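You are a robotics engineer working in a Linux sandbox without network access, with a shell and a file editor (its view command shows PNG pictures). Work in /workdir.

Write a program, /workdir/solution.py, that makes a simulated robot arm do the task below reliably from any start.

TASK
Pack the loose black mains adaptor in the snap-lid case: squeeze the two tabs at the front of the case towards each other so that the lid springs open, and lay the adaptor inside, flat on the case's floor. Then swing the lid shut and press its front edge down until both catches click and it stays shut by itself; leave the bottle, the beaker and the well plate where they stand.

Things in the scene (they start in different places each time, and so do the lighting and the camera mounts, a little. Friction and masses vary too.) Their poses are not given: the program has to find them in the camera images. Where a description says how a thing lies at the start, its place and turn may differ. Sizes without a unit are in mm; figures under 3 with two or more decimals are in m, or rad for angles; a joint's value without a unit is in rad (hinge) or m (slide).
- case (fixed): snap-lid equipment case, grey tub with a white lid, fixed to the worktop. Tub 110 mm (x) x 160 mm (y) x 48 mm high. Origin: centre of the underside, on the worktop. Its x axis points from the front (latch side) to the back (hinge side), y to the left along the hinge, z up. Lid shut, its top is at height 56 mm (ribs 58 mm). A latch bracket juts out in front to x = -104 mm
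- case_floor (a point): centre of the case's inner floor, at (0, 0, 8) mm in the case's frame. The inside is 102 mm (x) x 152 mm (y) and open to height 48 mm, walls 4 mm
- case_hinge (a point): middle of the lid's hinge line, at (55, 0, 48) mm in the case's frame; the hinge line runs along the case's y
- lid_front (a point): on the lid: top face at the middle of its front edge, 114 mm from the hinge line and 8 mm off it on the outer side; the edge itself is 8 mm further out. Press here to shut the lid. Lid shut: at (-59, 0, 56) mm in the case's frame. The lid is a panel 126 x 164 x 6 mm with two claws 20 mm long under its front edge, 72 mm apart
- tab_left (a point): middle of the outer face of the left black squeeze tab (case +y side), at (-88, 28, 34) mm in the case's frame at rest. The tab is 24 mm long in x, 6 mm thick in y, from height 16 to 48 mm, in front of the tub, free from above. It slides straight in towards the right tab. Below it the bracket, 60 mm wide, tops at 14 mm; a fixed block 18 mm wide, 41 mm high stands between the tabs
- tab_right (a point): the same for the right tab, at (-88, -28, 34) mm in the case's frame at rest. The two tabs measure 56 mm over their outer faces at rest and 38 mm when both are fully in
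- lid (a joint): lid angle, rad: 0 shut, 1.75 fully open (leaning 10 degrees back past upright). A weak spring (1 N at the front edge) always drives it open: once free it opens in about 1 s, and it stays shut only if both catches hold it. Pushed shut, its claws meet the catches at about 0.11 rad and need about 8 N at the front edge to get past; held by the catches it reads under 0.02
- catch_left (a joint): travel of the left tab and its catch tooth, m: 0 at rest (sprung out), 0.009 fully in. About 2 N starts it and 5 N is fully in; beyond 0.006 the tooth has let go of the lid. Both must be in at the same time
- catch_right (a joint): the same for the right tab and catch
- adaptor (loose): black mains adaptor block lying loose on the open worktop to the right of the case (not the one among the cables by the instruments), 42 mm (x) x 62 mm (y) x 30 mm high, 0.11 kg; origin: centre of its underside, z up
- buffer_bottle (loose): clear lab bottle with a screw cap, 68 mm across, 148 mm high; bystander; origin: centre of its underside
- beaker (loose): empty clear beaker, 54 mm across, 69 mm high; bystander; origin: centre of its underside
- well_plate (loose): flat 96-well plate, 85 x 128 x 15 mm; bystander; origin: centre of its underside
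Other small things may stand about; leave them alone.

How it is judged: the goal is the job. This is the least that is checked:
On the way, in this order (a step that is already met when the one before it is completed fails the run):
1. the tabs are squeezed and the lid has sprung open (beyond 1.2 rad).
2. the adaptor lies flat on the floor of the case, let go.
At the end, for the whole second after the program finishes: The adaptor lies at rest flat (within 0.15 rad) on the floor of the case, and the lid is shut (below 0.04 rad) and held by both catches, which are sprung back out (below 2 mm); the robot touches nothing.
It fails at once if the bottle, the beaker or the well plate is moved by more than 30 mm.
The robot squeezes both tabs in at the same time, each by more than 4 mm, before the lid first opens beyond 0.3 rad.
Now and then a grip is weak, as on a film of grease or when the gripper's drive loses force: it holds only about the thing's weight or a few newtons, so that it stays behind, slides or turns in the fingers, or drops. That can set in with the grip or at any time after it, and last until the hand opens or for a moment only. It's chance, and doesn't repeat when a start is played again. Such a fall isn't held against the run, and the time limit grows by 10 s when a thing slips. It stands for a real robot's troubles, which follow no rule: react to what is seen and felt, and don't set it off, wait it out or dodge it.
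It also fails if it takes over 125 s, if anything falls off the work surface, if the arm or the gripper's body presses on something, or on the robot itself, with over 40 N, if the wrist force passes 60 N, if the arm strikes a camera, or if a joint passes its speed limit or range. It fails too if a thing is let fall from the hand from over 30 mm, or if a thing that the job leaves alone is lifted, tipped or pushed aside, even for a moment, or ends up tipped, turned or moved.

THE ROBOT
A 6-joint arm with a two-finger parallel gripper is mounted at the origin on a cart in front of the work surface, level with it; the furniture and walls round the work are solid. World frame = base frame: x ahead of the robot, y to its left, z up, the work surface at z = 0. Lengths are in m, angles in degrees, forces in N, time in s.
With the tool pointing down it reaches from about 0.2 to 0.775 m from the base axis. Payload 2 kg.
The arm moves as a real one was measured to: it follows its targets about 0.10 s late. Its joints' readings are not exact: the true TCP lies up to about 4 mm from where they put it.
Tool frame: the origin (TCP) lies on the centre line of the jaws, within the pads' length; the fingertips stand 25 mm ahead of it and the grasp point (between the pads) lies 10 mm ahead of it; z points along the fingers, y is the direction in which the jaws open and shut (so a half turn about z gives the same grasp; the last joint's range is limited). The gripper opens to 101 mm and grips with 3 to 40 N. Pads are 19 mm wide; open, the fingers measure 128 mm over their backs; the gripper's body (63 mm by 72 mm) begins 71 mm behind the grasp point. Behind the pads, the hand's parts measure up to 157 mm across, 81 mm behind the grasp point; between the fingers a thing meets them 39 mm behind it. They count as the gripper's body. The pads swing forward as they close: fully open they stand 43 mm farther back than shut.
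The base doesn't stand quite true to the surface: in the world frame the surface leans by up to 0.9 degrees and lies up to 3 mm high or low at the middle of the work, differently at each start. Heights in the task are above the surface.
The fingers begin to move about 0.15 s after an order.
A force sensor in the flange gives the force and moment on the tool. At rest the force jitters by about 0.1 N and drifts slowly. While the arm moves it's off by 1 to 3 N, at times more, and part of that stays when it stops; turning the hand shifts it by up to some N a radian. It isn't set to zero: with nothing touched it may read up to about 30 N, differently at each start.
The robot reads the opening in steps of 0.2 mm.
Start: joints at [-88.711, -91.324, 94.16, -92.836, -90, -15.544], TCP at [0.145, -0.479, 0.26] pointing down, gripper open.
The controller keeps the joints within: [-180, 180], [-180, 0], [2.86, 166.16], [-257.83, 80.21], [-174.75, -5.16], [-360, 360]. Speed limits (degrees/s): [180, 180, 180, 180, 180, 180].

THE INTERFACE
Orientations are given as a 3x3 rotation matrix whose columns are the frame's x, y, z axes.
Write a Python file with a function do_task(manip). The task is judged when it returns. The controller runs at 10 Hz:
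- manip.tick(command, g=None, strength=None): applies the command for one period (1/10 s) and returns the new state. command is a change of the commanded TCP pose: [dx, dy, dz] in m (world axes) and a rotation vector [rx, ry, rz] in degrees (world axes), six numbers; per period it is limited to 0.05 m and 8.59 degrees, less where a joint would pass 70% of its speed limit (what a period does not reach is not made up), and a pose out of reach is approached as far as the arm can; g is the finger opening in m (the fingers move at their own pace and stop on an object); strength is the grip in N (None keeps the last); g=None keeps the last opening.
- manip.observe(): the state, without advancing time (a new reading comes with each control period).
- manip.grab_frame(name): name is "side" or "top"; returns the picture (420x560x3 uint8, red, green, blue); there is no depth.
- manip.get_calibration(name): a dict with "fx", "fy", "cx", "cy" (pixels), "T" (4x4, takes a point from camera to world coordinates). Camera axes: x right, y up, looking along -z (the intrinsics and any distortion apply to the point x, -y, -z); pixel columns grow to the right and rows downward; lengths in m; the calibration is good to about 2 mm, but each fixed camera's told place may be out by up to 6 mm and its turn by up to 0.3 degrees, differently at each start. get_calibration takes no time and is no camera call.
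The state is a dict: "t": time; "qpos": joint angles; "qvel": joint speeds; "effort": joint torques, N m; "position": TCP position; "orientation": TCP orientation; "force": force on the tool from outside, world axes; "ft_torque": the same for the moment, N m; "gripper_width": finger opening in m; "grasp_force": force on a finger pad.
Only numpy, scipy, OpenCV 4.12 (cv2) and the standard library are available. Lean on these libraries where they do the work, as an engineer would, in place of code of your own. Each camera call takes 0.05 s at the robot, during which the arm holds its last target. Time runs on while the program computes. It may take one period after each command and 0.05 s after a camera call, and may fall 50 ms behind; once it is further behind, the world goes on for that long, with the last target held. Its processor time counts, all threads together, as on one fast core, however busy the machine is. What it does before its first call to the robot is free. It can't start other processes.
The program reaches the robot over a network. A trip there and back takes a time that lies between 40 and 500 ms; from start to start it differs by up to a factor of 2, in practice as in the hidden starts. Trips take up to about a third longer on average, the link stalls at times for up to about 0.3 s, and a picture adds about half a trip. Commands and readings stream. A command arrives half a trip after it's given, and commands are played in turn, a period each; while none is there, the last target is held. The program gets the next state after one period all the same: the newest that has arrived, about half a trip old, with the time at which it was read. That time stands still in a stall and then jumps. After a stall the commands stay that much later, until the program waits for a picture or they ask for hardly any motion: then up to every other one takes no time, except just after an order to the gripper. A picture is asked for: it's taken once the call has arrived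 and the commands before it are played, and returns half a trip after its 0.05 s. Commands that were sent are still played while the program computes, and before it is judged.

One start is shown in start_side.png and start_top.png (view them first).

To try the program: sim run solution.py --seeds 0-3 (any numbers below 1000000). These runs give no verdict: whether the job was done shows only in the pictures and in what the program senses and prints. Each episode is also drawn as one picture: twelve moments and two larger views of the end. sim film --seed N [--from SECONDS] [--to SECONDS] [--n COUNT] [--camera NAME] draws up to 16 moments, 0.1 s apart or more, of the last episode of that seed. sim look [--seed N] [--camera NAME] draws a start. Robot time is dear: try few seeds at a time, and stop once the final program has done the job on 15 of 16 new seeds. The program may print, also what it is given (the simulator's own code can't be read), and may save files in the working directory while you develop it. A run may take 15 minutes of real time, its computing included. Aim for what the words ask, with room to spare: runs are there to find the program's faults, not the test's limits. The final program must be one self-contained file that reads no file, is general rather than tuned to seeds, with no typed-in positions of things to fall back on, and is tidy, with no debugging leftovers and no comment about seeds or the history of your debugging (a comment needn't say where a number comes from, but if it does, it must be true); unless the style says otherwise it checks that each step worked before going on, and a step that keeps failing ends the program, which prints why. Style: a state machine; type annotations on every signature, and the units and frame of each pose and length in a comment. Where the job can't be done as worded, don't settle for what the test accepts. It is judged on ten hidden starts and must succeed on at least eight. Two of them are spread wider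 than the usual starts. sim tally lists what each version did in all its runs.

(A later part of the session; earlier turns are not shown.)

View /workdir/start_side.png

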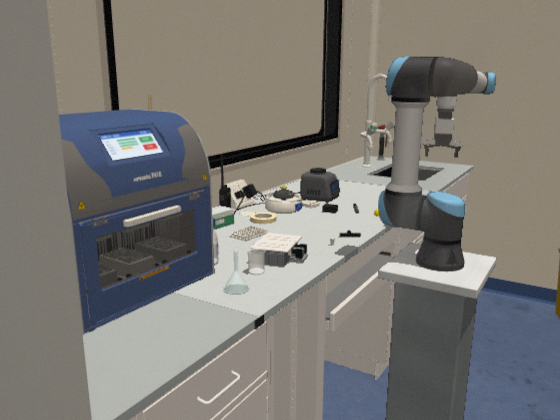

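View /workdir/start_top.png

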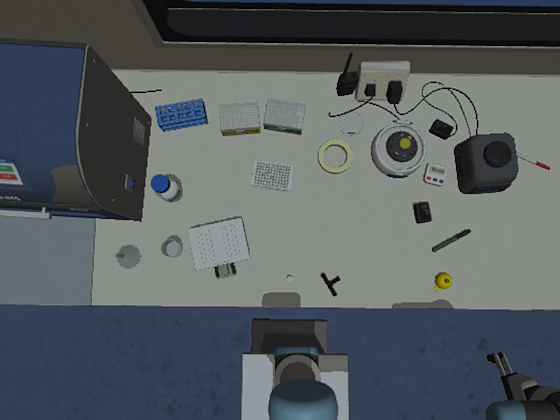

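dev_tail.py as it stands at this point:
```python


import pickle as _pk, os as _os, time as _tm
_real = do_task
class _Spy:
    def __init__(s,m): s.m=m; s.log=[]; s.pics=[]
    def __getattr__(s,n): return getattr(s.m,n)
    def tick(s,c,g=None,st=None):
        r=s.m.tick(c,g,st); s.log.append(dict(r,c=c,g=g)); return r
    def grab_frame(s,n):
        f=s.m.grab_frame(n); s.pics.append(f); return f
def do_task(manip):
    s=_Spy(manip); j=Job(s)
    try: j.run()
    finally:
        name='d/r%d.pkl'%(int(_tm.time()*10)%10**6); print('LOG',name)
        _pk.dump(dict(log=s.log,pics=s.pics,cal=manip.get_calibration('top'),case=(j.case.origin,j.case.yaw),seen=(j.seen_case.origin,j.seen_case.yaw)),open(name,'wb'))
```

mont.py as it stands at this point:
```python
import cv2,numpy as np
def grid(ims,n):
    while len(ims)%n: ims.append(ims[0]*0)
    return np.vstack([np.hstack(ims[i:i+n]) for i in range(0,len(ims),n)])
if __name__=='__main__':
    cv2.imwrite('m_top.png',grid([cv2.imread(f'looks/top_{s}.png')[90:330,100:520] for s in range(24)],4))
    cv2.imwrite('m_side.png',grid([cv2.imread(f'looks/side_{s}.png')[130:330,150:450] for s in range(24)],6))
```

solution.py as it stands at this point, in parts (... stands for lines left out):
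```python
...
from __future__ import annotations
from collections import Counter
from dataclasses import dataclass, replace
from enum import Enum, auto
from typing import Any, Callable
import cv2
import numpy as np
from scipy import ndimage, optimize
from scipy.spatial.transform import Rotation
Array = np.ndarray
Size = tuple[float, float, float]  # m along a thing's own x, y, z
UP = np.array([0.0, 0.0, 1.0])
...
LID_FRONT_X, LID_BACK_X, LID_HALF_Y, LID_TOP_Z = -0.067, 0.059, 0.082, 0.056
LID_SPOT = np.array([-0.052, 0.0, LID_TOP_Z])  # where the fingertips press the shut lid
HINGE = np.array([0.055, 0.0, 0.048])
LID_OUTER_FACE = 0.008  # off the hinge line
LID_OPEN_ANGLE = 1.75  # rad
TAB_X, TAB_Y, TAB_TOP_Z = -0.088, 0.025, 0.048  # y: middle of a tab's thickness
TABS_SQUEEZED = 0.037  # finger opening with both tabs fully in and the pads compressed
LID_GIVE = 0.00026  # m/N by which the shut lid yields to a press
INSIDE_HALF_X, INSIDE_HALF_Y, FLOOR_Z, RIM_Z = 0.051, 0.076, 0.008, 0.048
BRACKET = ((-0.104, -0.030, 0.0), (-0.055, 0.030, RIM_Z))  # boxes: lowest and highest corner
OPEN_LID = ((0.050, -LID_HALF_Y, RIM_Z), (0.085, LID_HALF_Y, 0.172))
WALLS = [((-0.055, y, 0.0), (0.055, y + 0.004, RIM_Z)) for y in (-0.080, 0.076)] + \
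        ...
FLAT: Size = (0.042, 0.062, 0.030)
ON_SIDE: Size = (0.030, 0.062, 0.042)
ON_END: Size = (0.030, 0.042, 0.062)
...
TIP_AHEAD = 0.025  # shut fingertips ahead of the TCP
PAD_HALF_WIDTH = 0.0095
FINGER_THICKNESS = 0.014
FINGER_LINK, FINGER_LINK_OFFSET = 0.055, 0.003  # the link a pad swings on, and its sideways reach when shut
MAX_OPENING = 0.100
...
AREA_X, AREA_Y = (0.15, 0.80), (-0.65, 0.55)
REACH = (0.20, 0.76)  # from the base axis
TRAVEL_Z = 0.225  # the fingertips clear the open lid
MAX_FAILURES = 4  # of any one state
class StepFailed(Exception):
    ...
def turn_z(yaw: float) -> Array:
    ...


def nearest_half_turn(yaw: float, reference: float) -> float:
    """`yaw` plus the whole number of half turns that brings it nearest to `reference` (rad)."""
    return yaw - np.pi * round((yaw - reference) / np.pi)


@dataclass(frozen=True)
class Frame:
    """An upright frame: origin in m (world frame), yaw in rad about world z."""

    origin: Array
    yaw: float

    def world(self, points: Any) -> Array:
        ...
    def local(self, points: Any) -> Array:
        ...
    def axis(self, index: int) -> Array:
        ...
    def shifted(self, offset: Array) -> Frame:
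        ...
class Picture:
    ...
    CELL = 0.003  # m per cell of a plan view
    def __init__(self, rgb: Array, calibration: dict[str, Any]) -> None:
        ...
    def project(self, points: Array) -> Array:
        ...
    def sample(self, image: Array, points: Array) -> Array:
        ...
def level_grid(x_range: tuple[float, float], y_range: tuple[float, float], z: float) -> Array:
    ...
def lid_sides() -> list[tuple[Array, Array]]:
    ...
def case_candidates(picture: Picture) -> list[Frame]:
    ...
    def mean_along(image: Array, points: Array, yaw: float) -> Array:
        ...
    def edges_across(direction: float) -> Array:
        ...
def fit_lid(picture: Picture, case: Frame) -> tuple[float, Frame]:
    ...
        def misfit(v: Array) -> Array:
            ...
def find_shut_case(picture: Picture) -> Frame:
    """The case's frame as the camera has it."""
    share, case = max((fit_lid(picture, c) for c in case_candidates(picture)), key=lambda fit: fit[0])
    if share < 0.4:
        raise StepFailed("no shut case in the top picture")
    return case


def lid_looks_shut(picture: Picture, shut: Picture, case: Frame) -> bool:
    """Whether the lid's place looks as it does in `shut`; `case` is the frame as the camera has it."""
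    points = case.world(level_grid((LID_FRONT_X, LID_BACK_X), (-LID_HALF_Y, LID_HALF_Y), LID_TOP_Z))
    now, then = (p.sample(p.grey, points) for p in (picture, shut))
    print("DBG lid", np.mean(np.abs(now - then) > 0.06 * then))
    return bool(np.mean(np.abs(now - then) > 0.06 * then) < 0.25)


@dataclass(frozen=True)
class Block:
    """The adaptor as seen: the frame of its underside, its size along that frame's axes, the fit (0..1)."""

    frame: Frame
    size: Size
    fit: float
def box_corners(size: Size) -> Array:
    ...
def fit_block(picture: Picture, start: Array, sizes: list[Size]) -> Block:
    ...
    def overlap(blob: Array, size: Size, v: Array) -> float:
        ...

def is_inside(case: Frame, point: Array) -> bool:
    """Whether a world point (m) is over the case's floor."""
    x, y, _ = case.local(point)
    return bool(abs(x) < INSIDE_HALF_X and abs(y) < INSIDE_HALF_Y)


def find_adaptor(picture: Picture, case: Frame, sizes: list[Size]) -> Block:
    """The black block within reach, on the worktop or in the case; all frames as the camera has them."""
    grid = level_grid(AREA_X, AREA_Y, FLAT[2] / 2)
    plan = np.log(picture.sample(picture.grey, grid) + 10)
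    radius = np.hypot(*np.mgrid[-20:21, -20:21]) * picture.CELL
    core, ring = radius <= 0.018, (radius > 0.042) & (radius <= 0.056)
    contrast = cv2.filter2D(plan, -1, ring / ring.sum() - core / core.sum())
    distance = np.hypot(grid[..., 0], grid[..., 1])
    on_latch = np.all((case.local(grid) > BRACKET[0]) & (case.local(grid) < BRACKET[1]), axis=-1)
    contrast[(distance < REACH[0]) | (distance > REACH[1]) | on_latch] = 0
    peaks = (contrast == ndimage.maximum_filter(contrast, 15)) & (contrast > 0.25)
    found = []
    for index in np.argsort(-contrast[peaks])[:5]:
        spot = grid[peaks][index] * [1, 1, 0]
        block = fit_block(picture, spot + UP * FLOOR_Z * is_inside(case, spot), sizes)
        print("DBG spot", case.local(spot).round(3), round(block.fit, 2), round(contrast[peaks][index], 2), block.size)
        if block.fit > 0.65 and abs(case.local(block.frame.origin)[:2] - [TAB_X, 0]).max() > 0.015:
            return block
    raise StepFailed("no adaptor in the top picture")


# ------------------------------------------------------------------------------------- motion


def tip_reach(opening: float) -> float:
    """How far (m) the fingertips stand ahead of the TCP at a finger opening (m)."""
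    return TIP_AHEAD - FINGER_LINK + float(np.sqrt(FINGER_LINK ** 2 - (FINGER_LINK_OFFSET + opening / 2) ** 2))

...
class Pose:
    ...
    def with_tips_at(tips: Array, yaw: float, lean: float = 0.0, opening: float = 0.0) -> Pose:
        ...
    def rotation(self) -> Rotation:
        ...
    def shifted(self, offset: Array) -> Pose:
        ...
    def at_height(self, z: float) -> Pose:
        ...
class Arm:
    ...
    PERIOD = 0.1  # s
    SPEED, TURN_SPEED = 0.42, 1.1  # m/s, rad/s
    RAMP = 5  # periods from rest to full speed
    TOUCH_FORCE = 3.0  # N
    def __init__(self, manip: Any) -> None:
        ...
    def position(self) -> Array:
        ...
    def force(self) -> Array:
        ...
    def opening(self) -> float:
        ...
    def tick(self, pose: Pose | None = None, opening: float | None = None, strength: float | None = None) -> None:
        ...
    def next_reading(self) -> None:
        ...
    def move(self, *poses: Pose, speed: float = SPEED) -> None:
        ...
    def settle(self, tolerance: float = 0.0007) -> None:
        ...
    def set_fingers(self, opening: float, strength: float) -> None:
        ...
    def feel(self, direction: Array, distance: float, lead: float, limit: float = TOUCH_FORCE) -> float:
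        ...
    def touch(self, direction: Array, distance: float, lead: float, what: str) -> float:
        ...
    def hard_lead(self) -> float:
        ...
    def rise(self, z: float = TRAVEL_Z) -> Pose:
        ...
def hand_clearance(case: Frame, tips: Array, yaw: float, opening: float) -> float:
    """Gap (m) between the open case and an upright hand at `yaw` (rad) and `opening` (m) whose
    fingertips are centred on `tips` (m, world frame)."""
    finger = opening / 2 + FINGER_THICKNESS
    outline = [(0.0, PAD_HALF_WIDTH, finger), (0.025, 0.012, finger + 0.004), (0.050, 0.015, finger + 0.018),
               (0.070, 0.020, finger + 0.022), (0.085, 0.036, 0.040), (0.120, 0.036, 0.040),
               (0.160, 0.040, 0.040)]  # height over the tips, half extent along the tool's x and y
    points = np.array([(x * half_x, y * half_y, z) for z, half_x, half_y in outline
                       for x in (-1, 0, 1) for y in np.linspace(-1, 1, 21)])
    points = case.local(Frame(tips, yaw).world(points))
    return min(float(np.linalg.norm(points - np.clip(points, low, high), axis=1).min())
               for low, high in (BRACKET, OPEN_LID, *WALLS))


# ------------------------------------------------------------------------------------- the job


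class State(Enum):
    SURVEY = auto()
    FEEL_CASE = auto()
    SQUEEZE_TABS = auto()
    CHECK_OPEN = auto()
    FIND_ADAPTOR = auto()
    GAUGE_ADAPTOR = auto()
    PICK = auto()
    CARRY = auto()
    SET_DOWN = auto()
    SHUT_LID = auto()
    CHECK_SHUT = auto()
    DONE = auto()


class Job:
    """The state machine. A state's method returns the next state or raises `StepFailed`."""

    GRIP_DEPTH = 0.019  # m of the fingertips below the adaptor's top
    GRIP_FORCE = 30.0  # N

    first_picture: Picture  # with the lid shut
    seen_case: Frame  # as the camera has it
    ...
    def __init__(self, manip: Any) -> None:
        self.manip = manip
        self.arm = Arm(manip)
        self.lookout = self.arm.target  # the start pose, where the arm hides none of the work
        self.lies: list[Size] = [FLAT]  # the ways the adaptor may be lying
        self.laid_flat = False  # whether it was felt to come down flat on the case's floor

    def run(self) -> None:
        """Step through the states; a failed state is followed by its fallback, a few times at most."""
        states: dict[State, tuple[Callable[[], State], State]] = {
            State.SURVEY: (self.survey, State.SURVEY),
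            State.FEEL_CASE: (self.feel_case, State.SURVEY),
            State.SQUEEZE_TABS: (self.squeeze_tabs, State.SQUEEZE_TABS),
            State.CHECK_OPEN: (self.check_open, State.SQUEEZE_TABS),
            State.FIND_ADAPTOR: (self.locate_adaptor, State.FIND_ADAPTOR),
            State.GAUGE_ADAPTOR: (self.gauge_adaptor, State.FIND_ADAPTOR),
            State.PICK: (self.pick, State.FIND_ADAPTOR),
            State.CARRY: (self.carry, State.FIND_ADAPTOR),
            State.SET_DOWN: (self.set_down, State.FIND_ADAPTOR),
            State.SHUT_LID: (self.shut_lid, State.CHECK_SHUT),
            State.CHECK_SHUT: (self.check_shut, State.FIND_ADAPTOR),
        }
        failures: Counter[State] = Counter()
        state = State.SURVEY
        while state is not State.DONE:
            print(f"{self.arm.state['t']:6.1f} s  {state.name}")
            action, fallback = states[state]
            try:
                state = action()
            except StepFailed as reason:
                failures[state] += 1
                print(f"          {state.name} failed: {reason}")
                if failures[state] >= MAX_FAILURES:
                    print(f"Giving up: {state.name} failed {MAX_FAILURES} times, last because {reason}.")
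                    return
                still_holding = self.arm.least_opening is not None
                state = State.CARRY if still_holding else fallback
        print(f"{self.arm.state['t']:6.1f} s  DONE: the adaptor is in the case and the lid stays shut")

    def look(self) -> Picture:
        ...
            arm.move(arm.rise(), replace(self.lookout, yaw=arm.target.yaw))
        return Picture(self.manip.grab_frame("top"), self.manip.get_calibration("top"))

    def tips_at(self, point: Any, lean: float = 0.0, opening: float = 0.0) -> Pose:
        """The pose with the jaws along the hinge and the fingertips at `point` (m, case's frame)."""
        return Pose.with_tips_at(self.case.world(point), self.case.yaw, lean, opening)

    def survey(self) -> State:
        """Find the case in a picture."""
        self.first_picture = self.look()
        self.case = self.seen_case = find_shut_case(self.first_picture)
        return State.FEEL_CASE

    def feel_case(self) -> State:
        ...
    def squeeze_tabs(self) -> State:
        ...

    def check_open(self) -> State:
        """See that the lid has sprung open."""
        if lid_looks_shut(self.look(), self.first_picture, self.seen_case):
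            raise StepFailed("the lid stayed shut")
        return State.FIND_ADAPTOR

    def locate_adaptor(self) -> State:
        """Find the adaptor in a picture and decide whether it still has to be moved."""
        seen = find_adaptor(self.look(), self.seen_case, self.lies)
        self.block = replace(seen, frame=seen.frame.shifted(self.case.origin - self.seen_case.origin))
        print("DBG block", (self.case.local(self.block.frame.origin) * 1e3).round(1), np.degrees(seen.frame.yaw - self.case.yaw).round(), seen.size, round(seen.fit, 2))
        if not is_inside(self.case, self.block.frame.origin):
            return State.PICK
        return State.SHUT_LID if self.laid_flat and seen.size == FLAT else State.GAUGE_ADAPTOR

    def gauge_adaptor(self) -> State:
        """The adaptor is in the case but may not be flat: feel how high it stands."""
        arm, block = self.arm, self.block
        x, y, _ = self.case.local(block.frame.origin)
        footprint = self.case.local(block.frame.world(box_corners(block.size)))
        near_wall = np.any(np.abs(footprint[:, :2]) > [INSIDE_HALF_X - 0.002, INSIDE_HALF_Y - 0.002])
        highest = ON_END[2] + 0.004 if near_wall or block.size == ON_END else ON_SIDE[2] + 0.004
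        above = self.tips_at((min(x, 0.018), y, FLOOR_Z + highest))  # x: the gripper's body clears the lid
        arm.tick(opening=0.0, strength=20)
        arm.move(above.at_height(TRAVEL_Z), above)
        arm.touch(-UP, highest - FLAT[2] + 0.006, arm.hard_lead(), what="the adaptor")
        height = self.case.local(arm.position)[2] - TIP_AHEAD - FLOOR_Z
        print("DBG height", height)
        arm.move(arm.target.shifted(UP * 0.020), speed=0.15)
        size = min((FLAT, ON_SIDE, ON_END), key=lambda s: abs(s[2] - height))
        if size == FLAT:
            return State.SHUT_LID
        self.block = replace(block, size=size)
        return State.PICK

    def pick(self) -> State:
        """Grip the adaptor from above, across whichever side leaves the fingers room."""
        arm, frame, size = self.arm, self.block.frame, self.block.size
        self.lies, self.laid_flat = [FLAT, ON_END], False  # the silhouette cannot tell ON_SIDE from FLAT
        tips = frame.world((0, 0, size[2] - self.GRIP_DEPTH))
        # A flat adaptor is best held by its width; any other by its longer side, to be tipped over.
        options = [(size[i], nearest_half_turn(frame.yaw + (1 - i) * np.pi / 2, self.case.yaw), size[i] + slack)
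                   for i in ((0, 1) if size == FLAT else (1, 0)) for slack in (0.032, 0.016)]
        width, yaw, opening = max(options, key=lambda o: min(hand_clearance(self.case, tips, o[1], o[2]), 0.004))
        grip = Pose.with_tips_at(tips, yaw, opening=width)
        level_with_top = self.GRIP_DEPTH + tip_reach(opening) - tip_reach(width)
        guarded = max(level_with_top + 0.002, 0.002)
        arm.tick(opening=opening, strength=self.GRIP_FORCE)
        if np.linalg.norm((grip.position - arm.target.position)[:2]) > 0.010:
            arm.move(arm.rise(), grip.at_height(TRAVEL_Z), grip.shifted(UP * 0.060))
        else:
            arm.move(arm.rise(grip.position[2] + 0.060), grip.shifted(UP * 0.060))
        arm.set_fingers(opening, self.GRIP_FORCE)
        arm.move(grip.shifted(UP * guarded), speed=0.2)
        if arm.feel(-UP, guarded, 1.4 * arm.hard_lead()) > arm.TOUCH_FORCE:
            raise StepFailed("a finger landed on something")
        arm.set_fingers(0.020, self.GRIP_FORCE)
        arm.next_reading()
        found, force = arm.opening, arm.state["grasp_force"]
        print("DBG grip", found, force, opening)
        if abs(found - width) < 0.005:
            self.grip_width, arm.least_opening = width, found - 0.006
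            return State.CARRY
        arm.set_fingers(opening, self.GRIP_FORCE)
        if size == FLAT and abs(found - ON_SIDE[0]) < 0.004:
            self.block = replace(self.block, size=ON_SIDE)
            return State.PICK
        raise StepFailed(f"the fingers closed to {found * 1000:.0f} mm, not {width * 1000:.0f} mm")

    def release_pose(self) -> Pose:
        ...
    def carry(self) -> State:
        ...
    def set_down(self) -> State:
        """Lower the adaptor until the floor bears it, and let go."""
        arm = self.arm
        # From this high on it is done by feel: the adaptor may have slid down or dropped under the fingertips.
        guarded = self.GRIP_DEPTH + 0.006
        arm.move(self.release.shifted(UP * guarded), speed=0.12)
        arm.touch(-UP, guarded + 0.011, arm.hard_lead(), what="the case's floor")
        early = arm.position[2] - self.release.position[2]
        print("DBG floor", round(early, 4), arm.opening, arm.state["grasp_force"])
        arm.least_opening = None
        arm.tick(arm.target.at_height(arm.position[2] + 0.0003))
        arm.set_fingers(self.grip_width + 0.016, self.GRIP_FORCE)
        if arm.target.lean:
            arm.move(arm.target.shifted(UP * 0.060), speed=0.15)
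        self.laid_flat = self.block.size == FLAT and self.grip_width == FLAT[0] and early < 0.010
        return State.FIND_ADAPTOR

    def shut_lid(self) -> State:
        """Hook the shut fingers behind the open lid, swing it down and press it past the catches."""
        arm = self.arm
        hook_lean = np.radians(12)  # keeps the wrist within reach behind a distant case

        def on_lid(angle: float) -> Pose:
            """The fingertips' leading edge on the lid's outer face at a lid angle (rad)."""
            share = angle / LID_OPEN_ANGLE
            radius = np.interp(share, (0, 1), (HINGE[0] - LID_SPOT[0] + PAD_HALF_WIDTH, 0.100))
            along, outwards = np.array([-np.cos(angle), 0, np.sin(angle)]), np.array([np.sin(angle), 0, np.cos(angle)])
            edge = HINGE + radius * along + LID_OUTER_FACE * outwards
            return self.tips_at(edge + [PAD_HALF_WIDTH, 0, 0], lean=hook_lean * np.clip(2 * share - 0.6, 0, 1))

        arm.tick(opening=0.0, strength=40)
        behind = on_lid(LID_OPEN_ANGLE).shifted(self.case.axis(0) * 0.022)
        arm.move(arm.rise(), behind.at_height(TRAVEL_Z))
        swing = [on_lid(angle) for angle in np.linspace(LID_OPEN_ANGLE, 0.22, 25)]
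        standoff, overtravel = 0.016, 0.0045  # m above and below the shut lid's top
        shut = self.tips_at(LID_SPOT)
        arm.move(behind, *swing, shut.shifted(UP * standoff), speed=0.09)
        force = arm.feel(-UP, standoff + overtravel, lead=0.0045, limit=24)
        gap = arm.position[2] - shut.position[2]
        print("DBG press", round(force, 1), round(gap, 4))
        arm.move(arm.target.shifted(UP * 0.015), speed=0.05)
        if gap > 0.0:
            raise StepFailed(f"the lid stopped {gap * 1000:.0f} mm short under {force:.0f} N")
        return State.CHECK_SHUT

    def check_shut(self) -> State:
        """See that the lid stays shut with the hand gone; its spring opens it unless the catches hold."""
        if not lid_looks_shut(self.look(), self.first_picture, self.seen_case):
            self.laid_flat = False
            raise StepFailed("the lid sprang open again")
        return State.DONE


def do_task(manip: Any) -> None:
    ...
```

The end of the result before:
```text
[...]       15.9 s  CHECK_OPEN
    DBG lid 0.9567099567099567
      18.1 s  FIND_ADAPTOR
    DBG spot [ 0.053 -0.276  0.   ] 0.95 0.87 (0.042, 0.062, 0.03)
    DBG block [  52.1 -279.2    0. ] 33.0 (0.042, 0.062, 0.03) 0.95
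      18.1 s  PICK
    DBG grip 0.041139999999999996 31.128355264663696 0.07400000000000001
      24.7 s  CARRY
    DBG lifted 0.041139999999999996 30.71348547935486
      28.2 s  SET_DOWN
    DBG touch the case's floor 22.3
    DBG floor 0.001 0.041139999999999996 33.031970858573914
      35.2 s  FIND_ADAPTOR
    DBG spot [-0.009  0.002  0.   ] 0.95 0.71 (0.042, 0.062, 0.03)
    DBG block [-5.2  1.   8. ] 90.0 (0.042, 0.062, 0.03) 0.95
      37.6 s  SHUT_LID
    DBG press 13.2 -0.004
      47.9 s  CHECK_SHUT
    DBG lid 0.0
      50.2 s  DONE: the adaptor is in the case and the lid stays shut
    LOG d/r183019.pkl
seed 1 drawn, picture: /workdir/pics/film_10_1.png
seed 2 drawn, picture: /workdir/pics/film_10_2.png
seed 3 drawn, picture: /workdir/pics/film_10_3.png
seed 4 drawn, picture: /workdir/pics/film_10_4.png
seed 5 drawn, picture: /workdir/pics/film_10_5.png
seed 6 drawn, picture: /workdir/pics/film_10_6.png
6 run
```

```bash
cd /workdir; cat > pics.py <<'E'
import pickle,sys,cv2,numpy as np
from solution import *
from mont import grid
rows=[]
for f in sys.argv[1:]:
    d=pickle.load(open(f'd/r{f}.pkl','rb')); c=Frame(*d['seen']); ims=[]
    for p in d['pics'][2:8]:
        P=Picture(p,d['cal']); u,v=P.project(c.world([0,-.03,0])).astype(int)
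        ims.append(cv2.resize(p[v-45:v+45,u-55:u+55,::-1],None,fx=3,fy=3,interpolation=cv2.INTER_CUBIC))
    while len(ims)<6: ims.append(ims[0]*0)
    rows.append(np.hstack(ims))
cv2.imwrite('m.png',np.vstack(rows))
E
python3 pics.py 182416 182248 182229 182336 182899 183019
```

View /workdir/m.png

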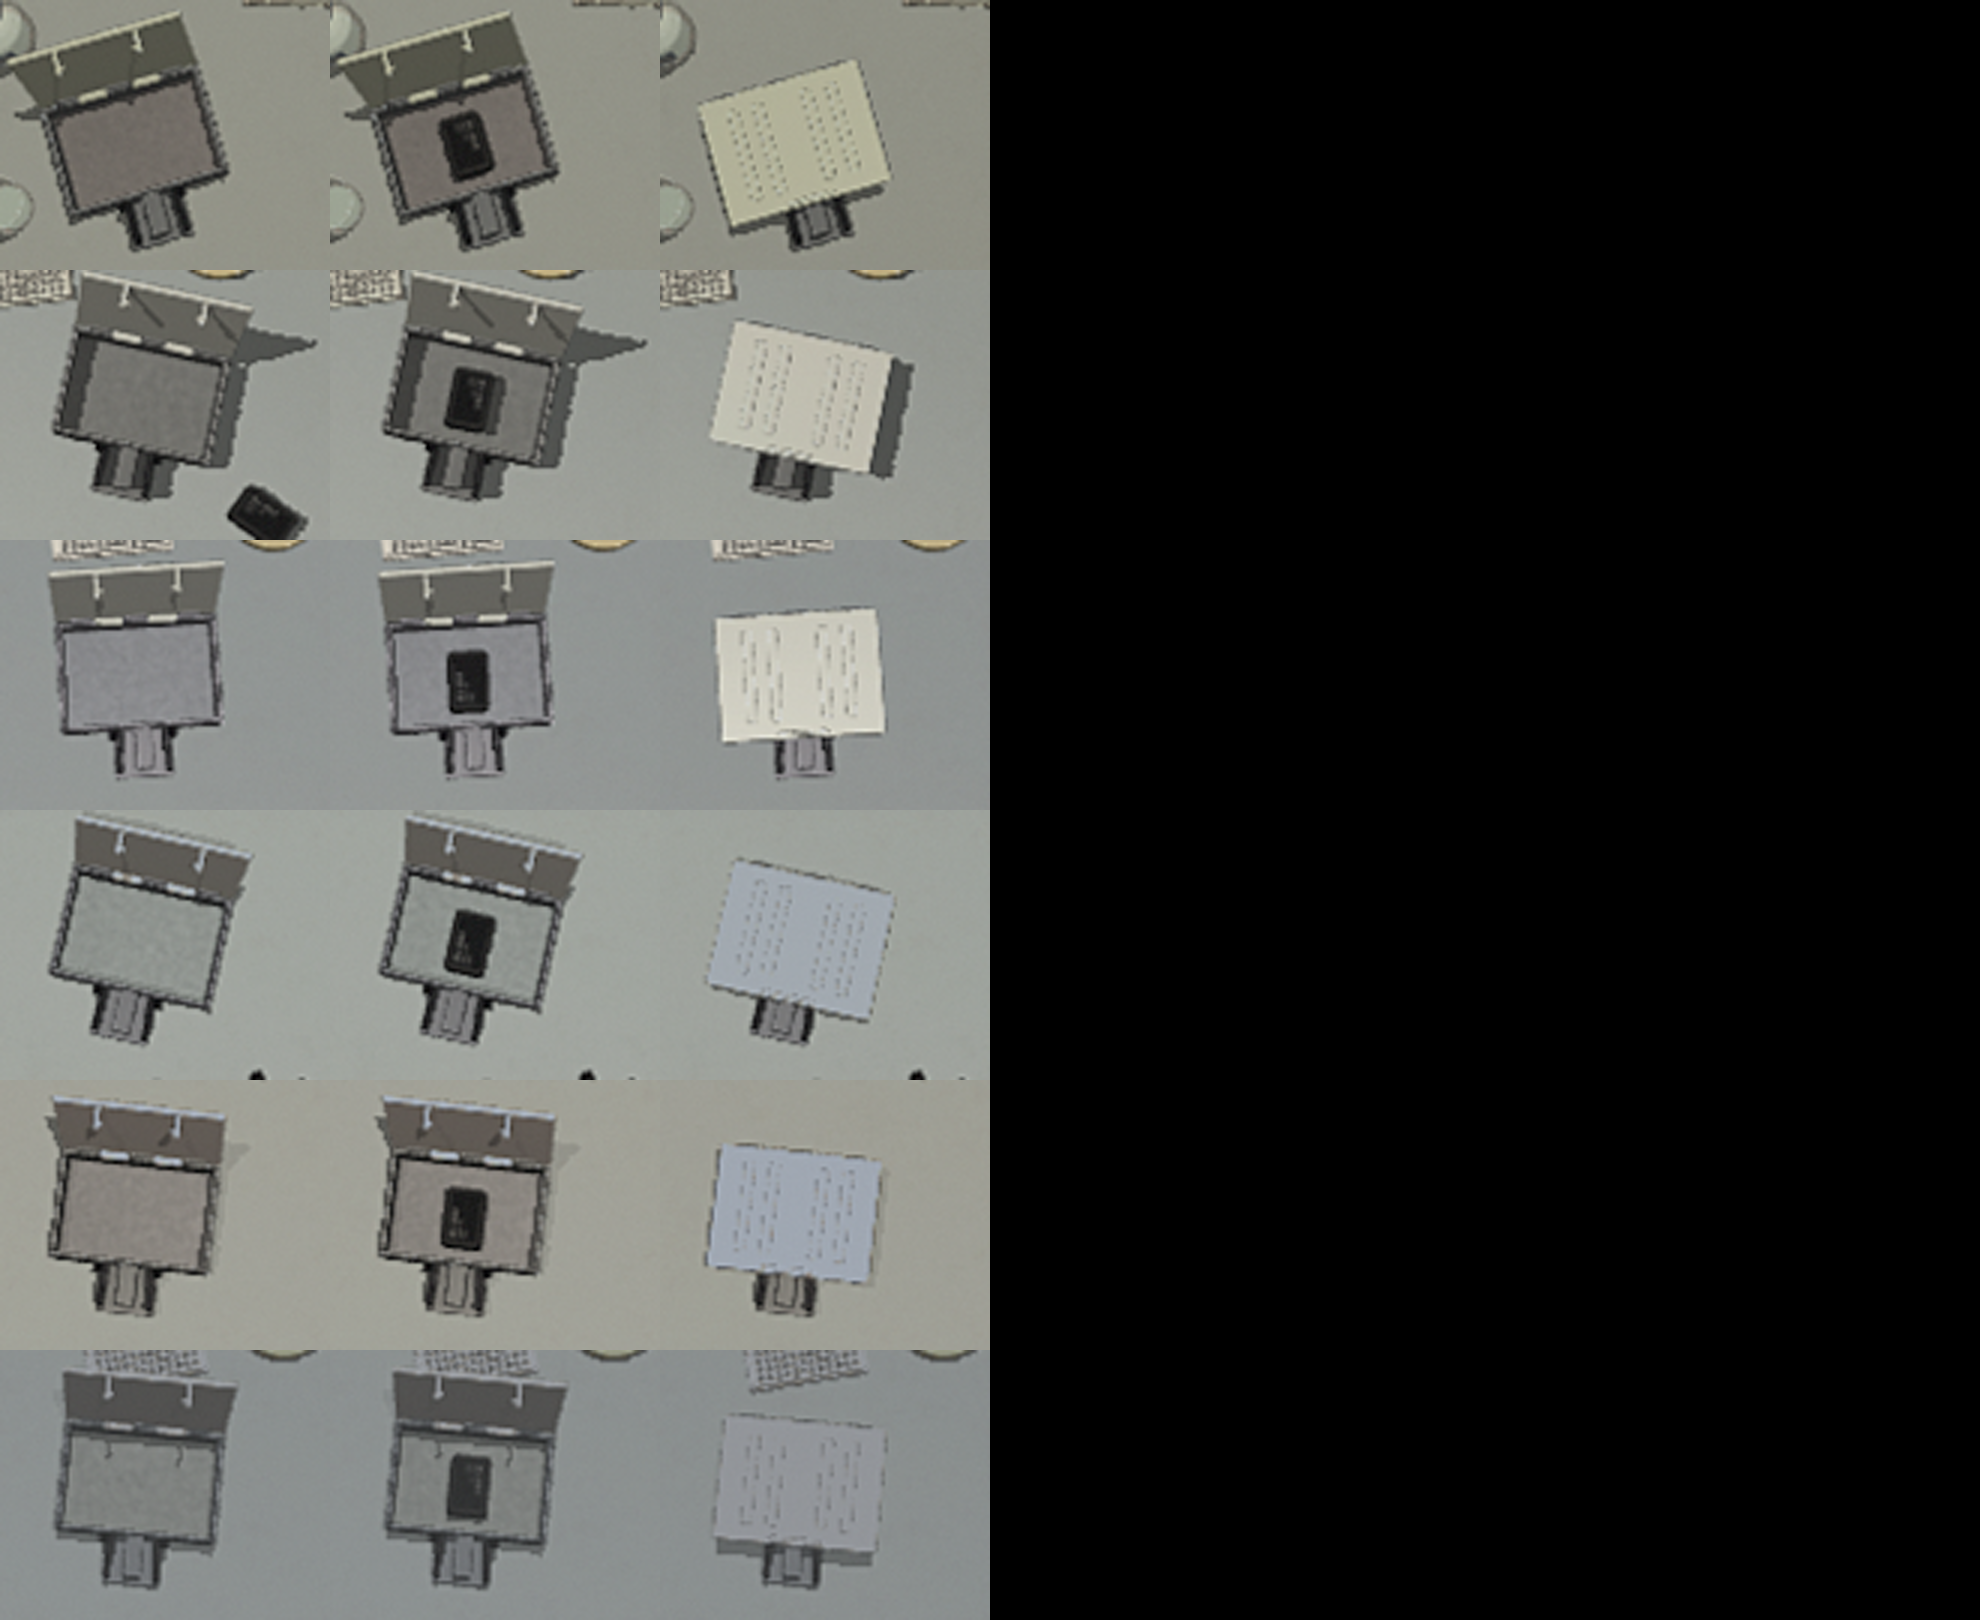

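```bash
cd /workdir; python3 - <<'E'
s=open('solution.py').read()
def rep(a,b):
    global s
    assert s.count(a)==1,(a,s.count(a)); s=s.replace(a,b)
a=s.index("def lid_looks_shut"); b=s.index("@dataclass(frozen=True)\nclass Block")
s=s[:a]+'''def on_lid(angle: float, along: Any, y: Any = 0.0, outwards: float = 0.0) -> Array:
    """Points (m, case's frame) of the lid at `angle` (rad): `along` it from the hinge line, at `y`,
    and `outwards` off the hinge line (all m)."""
    c, s = np.cos(angle), np.sin(angle)
    return HINGE + np.stack(np.broadcast_arrays(outwards * s - along * c, y, along * s + outwards * c), axis=-1)


def lid_looks_shut(picture: Picture, shut: Picture, case: Frame) -> bool:
    """Whether the places of the shut and the open lid look as in `shut`; `case` is as the camera has it."""
    along, y = np.meshgrid(np.linspace(0.005, 0.120, 30), np.linspace(-0.080, 0.080, 40))
    points = case.world(np.vstack([on_lid(angle, along, y) for angle in (0.0, LID_OPEN_ANGLE)]))
    now, then = (p.sample(p.rgb, points) for p in (picture, shut))
    changed = np.any(np.abs(now - then) > 0.06 * then + 2, axis=-1)
    print("DBG lid", changed.mean())
    return bool(changed.mean() < 0.3)


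'''+s[b:]
a=s.index("def find_adaptor"); b=s.index("# ------------------------------------------------------------------------------------- motion")
s=s[:a]+'''def black_blocks(picture: Picture, case: Frame, sizes: list[Size], where: Callable[[Array], Array]) -> list[Block]:
    """Boxes fitted to the blackest compact things in reach, the blackest first; frames as the camera has them.

    `where` takes a grid of world points (m) and says at which of them to search.
    """
    grid = level_grid(AREA_X, AREA_Y, FLAT[2] / 2)
    plan = np.log(picture.sample(picture.grey, grid) + 10)
    radius = np.hypot(*np.mgrid[-20:21, -20:21]) * picture.CELL
    core, ring = radius <= 0.018, (radius > 0.042) & (radius <= 0.056)
    contrast = cv2.filter2D(plan, -1, ring / ring.sum() - core / core.sum())
    distance = np.hypot(grid[..., 0], grid[..., 1])
    contrast *= where(grid) & (distance > REACH[0]) & (distance < REACH[1])
    peaks = (contrast == ndimage.maximum_filter(contrast, 15)) & (contrast > 0.15)
    spots = grid[peaks][np.argsort(-contrast[peaks])][:5] * [1, 1, 0]
    print("DBG spots", np.sort(contrast[peaks])[::-1][:5].round(2))
    return [fit_block(picture, spot + UP * FLOOR_Z * is_inside(case, spot), sizes) for spot in spots]


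def find_adaptor(picture: Picture, case: Frame) -> Block:
    """The adaptor lying flat on the worktop to the right of the case; frames as the camera has them."""

    def right_of_case(points: Array) -> Array:
        from_latch = np.linalg.norm(case.local(points)[..., :2] - [TAB_X, 0], axis=-1)
        return (points[..., 1] < case.origin[1] - 0.050) & (from_latch > 0.050)

    for block in black_blocks(picture, case, [FLAT], right_of_case):
        if block.fit > 0.7:
            return block
    raise StepFailed("no adaptor in the top picture")


def find_moved_adaptor(picture: Picture, before: Picture, was_at: Array, case: Frame) -> Block:
    """The adaptor after it was handled: still near `was_at` (m, world frame), where it is in `before`,
    or where the picture has since got darker. Lying on its side it passes for flat: the outlines are too alike."""

    def changed(points: Array) -> Array:
        darker = picture.sample(picture.grey, points) < 0.85 * before.sample(before.grey, points)
        return ndimage.binary_erosion(darker, iterations=2) | (np.linalg.norm(points - was_at, axis=-1) < 0.045)

    blocks = black_blocks(picture, case, [FLAT, ON_END], changed)
    for good_enough in (0.65, 0.35):  # shadows in the case can spoil the outline
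        for block in blocks:
            if block.fit > good_enough:
                return block
    raise StepFailed("the adaptor is nowhere to be seen")


'''+s[b:]
rep("""    seen_case: Frame  #""","""    open_picture: Picture  # with the lid open and the adaptor not yet touched
    first_seen: Block  # the adaptor in that picture, as the camera has it
    seen_case: Frame  #""")
rep("        self.lies: list[Size] = [FLAT]  # the ways the adaptor may be lying\n","")
rep("""        self.lies, self.laid_flat = [FLAT, ON_END], False  # the silhouette cannot tell ON_SIDE from FLAT
""","        self.laid_flat = False\n")
rep("    FIND_ADAPTOR = auto()\n","    FIND_ADAPTOR = auto()\n    CHECK_ADAPTOR = auto()\n")
a=s.index("            State.FIND_ADAPTOR: (self.locate"); b=s.index("        }\n        failures")
s=s[:a]+'''            State.FIND_ADAPTOR: (self.locate_adaptor, State.CHECK_OPEN),
            State.PICK: (self.pick, State.CHECK_ADAPTOR),
            State.CARRY: (self.carry, State.CHECK_ADAPTOR),
            State.SET_DOWN: (self.set_down, State.CHECK_ADAPTOR),
            State.CHECK_ADAPTOR: (self.check_adaptor, State.CHECK_ADAPTOR),
            State.GAUGE_ADAPTOR: (self.gauge_adaptor, State.CHECK_ADAPTOR),
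            State.SHUT_LID: (self.shut_lid, State.CHECK_SHUT),
            State.CHECK_SHUT: (self.check_shut, State.CHECK_ADAPTOR),
'''+s[b:]
rep("""    CHECK_ADAPTOR = auto()
    GAUGE_ADAPTOR = auto()
    PICK = auto()
    CARRY = auto()
    SET_DOWN = auto()
""","""    PICK = auto()
    CARRY = auto()
    SET_DOWN = auto()
    CHECK_ADAPTOR = auto()
    GAUGE_ADAPTOR = auto()
""")
rep("""        if lid_looks_shut(self.look(), self.first_picture, self.seen_case):
            raise StepFailed("the lid stayed shut")""","""        self.open_picture = self.look()
        if lid_looks_shut(self.open_picture, self.first_picture, self.seen_case):
            raise StepFailed("the lid stayed shut")""")
a=s.index("    def locate_adaptor"); b=s.index("    def gauge_adaptor"); c=s.index("    def pick(self)")
gauge=s[b:c]
s=s[:a]+'''    def locate_adaptor(self) -> State:
        """Find the adaptor on the worktop."""
        self.first_seen = find_adaptor(self.open_picture, self.seen_case)
        self.block = self.corrected(self.first_seen)
        return State.PICK

'''+s[c:]
rep("    def shut_lid(self)",'''    def check_adaptor(self) -> State:
        """See where the adaptor is now, after it was set down or lost, and whether it has to be moved again."""
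        self.block = self.corrected(find_moved_adaptor(
            self.look(), self.open_picture, self.first_seen.frame.origin, self.seen_case))
        if not is_inside(self.case, self.block.frame.origin):
            return State.PICK
        return State.SHUT_LID if self.laid_flat and self.block.size == FLAT else State.GAUGE_ADAPTOR

'''+gauge+"    def shut_lid(self)")
rep("    def survey(self)",'''    def corrected(self, seen: Block) -> Block:
        """A block as the camera has it, moved by the error that was felt at the case."""
        print("DBG block", (self.seen_case.local(seen.frame.origin) * 1e3).round(1), np.degrees(seen.frame.yaw - self.case.yaw).round(), seen.size, round(seen.fit, 2))
        return replace(seen, frame=seen.frame.shifted(self.case.origin - self.seen_case.origin))

    def survey(self)''')
rep("early < 0.010\n        return State.FIND_ADAPTOR","early < 0.010\n        return State.CHECK_ADAPTOR")
a=s.index("        def on_lid(angle: float) -> Pose"); b=s.index("        arm.tick(opening=0.0, strength=40)")
s=s[:a]+'''        def pushing(angle: float) -> Pose:
            """The pose with the fingertips' leading edge on the lid's outer face at a lid angle (rad)."""
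            share = angle / LID_OPEN_ANGLE
            along = np.interp(share, (0, 1), (HINGE[0] - LID_SPOT[0] + PAD_HALF_WIDTH, 0.100))
            edge = on_lid(angle, along, outwards=LID_OUTER_FACE)
            return self.tips_at(edge + [PAD_HALF_WIDTH, 0, 0], lean=hook_lean * np.clip(2 * share - 0.6, 0, 1))

'''+s[b:]
rep("behind = on_lid(","behind = pushing("); rep("swing = [on_lid(","swing = [pushing(")
rep("""        level_with_top = self.GRIP_DEPTH + tip_reach(opening) - tip_reach(width)
        guarded = max(level_with_top + 0.002, 0.002)
""","""        # The last stretch, where the open fingertips could land on something, is done by feel.
        cramped = hand_clearance(self.case, tips, yaw, opening) < 0.004
        obstacle_z = max(frame.origin[2] + size[2], self.case.origin[2] + RIM_Z * cramped)
        guarded = max(obstacle_z - grip.position[2] + tip_reach(opening), 0.0) + 0.002
""")
open('solution.py','w').write(s)
E
cat > mk.py <<'E'
import sys
s=open('solution.py').read()+open('dev_tail.py').read()
if len(sys.argv)>2:
    s=s.replace("        r=s.m.tick(c,g,st)","""        j=s.j
        if getattr(s,'n',None) is None and j.arm.least_opening is not None:
            x,y,z=j.case.local(j.arm.target.position)
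            if z>0.05 and (%s): s.n=0; print('FORCED DROP at',round(y,3),round(z,3))
        if getattr(s,'n',None) is not None:
            s.n+=1
            if s.n==1: g=j.grip_width+0.005
            if s.n==4: g=0.02
        r=s.m.tick(c,g,st)"""%sys.argv[2]).replace("j=Job(s)","j=s.j=Job(s)")
open(sys.argv[1],'w').write(s)
E
python3 - <<'E'
import cv2,pickle,glob,io,contextlib
from solution import *
cal=pickle.load(open(glob.glob('d/p1*')[0],'rb'))['topc']; o=[]
for s in range(72):
    P=Picture(cv2.imread(f'looks/top_{s}.png')[...,::-1],cal); c=find_shut_case(P)
    with contextlib.redirect_stdout(io.StringIO()): b=find_adaptor(P,c)
    o.append((b.fit,c.local(b.frame.origin)[1]))
print(np.min(o,0),np.max(o,0))
E
python3 mk.py dropA.py "y>-0.25"; python3 mk.py dropB.py "y>-0.175"; python3 mk.py dropC.py "y>-0.145"
(sim run dropA.py --seeds 8; sim run dropB.py --seeds 20;  sim run dropC.py --seeds 11) | grep -v "squeeze\|lid 1\|front edge"
```

```text
[ 0.83255731 -0.55235051] [ 0.95244146 -0.14880378]
seed 8: ran (90.8 s, 0.47 s of it while the program computed)
  peaks (forces smoothed over 0.04 s; joint_speed as a share of its limit): {'wrist_N': 40.54, 'joint_speed': 0.65}
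  printed:
       0.0 s  SURVEY
       0.0 s  FEEL_CASE
      12.0 s  SQUEEZE_TABS
    DBG delta [ 0.  -0.1 -0.7] [0.564 0.154 0.   ] 9.7
      17.2 s  CHECK_OPEN
    DBG lid 0.9975
      19.6 s  FIND_ADAPTOR
    DBG spots [1.47 1.05 0.63 0.45 0.44]
    DBG block [-195.4 -447.7    0. ] 116.0 (0.042, 0.062, 0.03) 0.89
      19.6 s  PICK
    DBG grip 0.041326999999999996 30.312296748161316 0.07400000000000001
      26.1 s  CARRY
    DBG lifted 0.041326999999999996 29.79334205389023
    FORCED DROP at -0.246 0.1
              CARRY failed: the adaptor slipped out of the fingers
      29.6 s  CHECK_ADAPTOR
    DBG spots [1.32]
    DBG block [ -21.9 -246.1    0. ] 88.0 (0.03, 0.042, 0.062) 0.71
      32.2 s  PICK
    DBG grip 0.020569999999999998 19.401543485582806 0.07400000000000001
              PICK failed: the fingers closed to 21 mm, not 42 mm
      40.0 s  CHECK_ADAPTOR
    DBG spots [1.31 0.7 ]
    DBG block [ -21.8 -250.2    0. ] 89.0 (0.042, 0.062, 0.03) 0.71
      42.2 s  PICK
    DBG grip 0.030107 26.814465114255768 0.07400000000000001
      50.2 s  PICK
    DBG grip 0.062084 30.949325286245575 0.094
      55.0 s  CARRY
    DBG lifted 0.061897 32.650799561415624
      60.0 s  SET_DOWN
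    DBG touch the case's floor 13.0
    DBG floor 0.0007 0.061897 32.65238666528603
      68.0 s  CHECK_ADAPTOR
    DBG spots [1.]
    DBG block [-5.9 -1.1  8. ] 2.0 (0.042, 0.062, 0.03) 0.93
      70.5 s  GAUGE_ADAPTOR
    DBG touch the adaptor 8.5
    DBG height 0.03025884105055275
      78.1 s  SHUT_LID
    DBG press 14.0 -0.0039
      86.4 s  CHECK_SHUT
    DBG lid 0.0
      89.0 s  DONE: the adaptor is in the case and the lid stays shut
    LOG d/r185663.pkl
seed 8 drawn, picture: /workdir/pics/film_11_8.png
1 run
seed 20: stopped at 57.08 s: the force at the wrist passed 60 N (57.08 s, 0.37 s of it while the program computed)
  peaks (forces smoothed over 0.04 s; joint_speed as a share of its limit): {'wrist_N': 60.85, 'joint_speed': 0.57}
  printed:
       0.0 s  SURVEY
       0.0 s  FEEL_CASE
      12.2 s  SQUEEZE_TABS
    DBG delta [ 2.1  4.5 -2.3] [0.483 0.183 0.   ] 0.9
      18.3 s  CHECK_OPEN
    DBG lid 0.9666666666666667
      20.7 s  FIND_ADAPTOR
    DBG spots [0.62 0.57 0.54 0.48 0.47]
    DBG block [  33.1 -494.     0. ] 30.0 (0.042, 0.062, 0.03) 0.91
      20.7 s  PICK
    DBG grip 0.041326999999999996 30.493075847625732 0.07400000000000001
      27.1 s  CARRY
    DBG lifted 0.041326999999999996 30.078222155570984
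    FORCED DROP at -0.163 0.1
      31.0 s  SET_DOWN
              SET_DOWN failed: the adaptor slipped out of the fingers
      31.1 s  CHECK_ADAPTOR
    DBG spots [1.09]
    DBG block [   3.3 -102.7    0. ] 96.0 (0.042, 0.062, 0.03) 0.8
      33.6 s  PICK
    DBG grip 0.047498 22.825002993595263 0.07400000000000001
              PICK failed: the fingers closed to 47 mm, not 42 mm
      44.1 s  CHECK_ADAPTOR
    DBG spots [1.07]
    DBG block [   3.3 -100.4    0. ] 89.0 (0.042, 0.062, 0.03) 0.76
      46.7 s  PICK
    DBG grip 0.045627999999999995 26.231785118579865 0.07400000000000001
      56.6 s  CARRY
    LOG d/r186303.pkl
seed 20 drawn, picture: /workdir/pics/film_12_20.png
1 run
seed 11: ran (76.01 s, 0.27 s of it while the program computed)
  peaks (forces smoothed over 0.04 s; joint_speed as a share of its limit): {'wrist_N': 28.33, 'joint_speed': 0.35}
  printed:
       0.0 s  SURVEY
       0.0 s  FEEL_CASE
      13.5 s  SQUEEZE_TABS
    DBG delta [ 7.5  0.5 -3.5] [0.606 0.005 0.   ] -16.1
      18.8 s  CHECK_OPEN
    DBG lid 0.99375
      21.1 s  FIND_ADAPTOR
    DBG spots [1.3  1.04 0.66 0.48 0.47]
    DBG block [ -58.8 -326.9    0. ] 90.0 (0.042, 0.062, 0.03) 0.92
      21.1 s  PICK
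    DBG grip 0.041326999999999996 30.735265016555786 0.07400000000000001
      27.7 s  CARRY
    DBG lifted 0.041326999999999996 30.228677988052368
    FORCED DROP at -0.142 0.1
      31.2 s  SET_DOWN
              SET_DOWN failed: the adaptor slipped out of the fingers
      31.2 s  CHECK_ADAPTOR
    DBG spots [1.14]
    DBG block [  -2.2 -103.9    0. ] 89.0 (0.042, 0.062, 0.03) 0.9
      33.7 s  PICK
    DBG grip 0.061335999999999995 34.19218897819519 0.094
      41.8 s  CARRY
    DBG lifted 0.061335999999999995 33.65279674530029
      45.8 s  SET_DOWN
    DBG touch the case's floor 26.6
    DBG floor -0.0002 0.061335999999999995 36.07837736606598
      53.0 s  CHECK_ADAPTOR
    DBG spots [0.97]
    DBG block [-6.5 -0.1  8. ] 181.0 (0.042, 0.062, 0.03) 0.85
      55.4 s  GAUGE_ADAPTOR
    DBG touch the adaptor 27.5
    DBG height 0.031162452245383165
      63.0 s  SHUT_LID
    DBG press 15.5 -0.0037
      71.8 s  CHECK_SHUT
    DBG lid 0.0
      74.1 s  DONE: the adaptor is in the case and the lid stays shut
    LOG d/r187111.pkl
seed 11 drawn, picture: /workdir/pics/film_13_11.png
1 run
```

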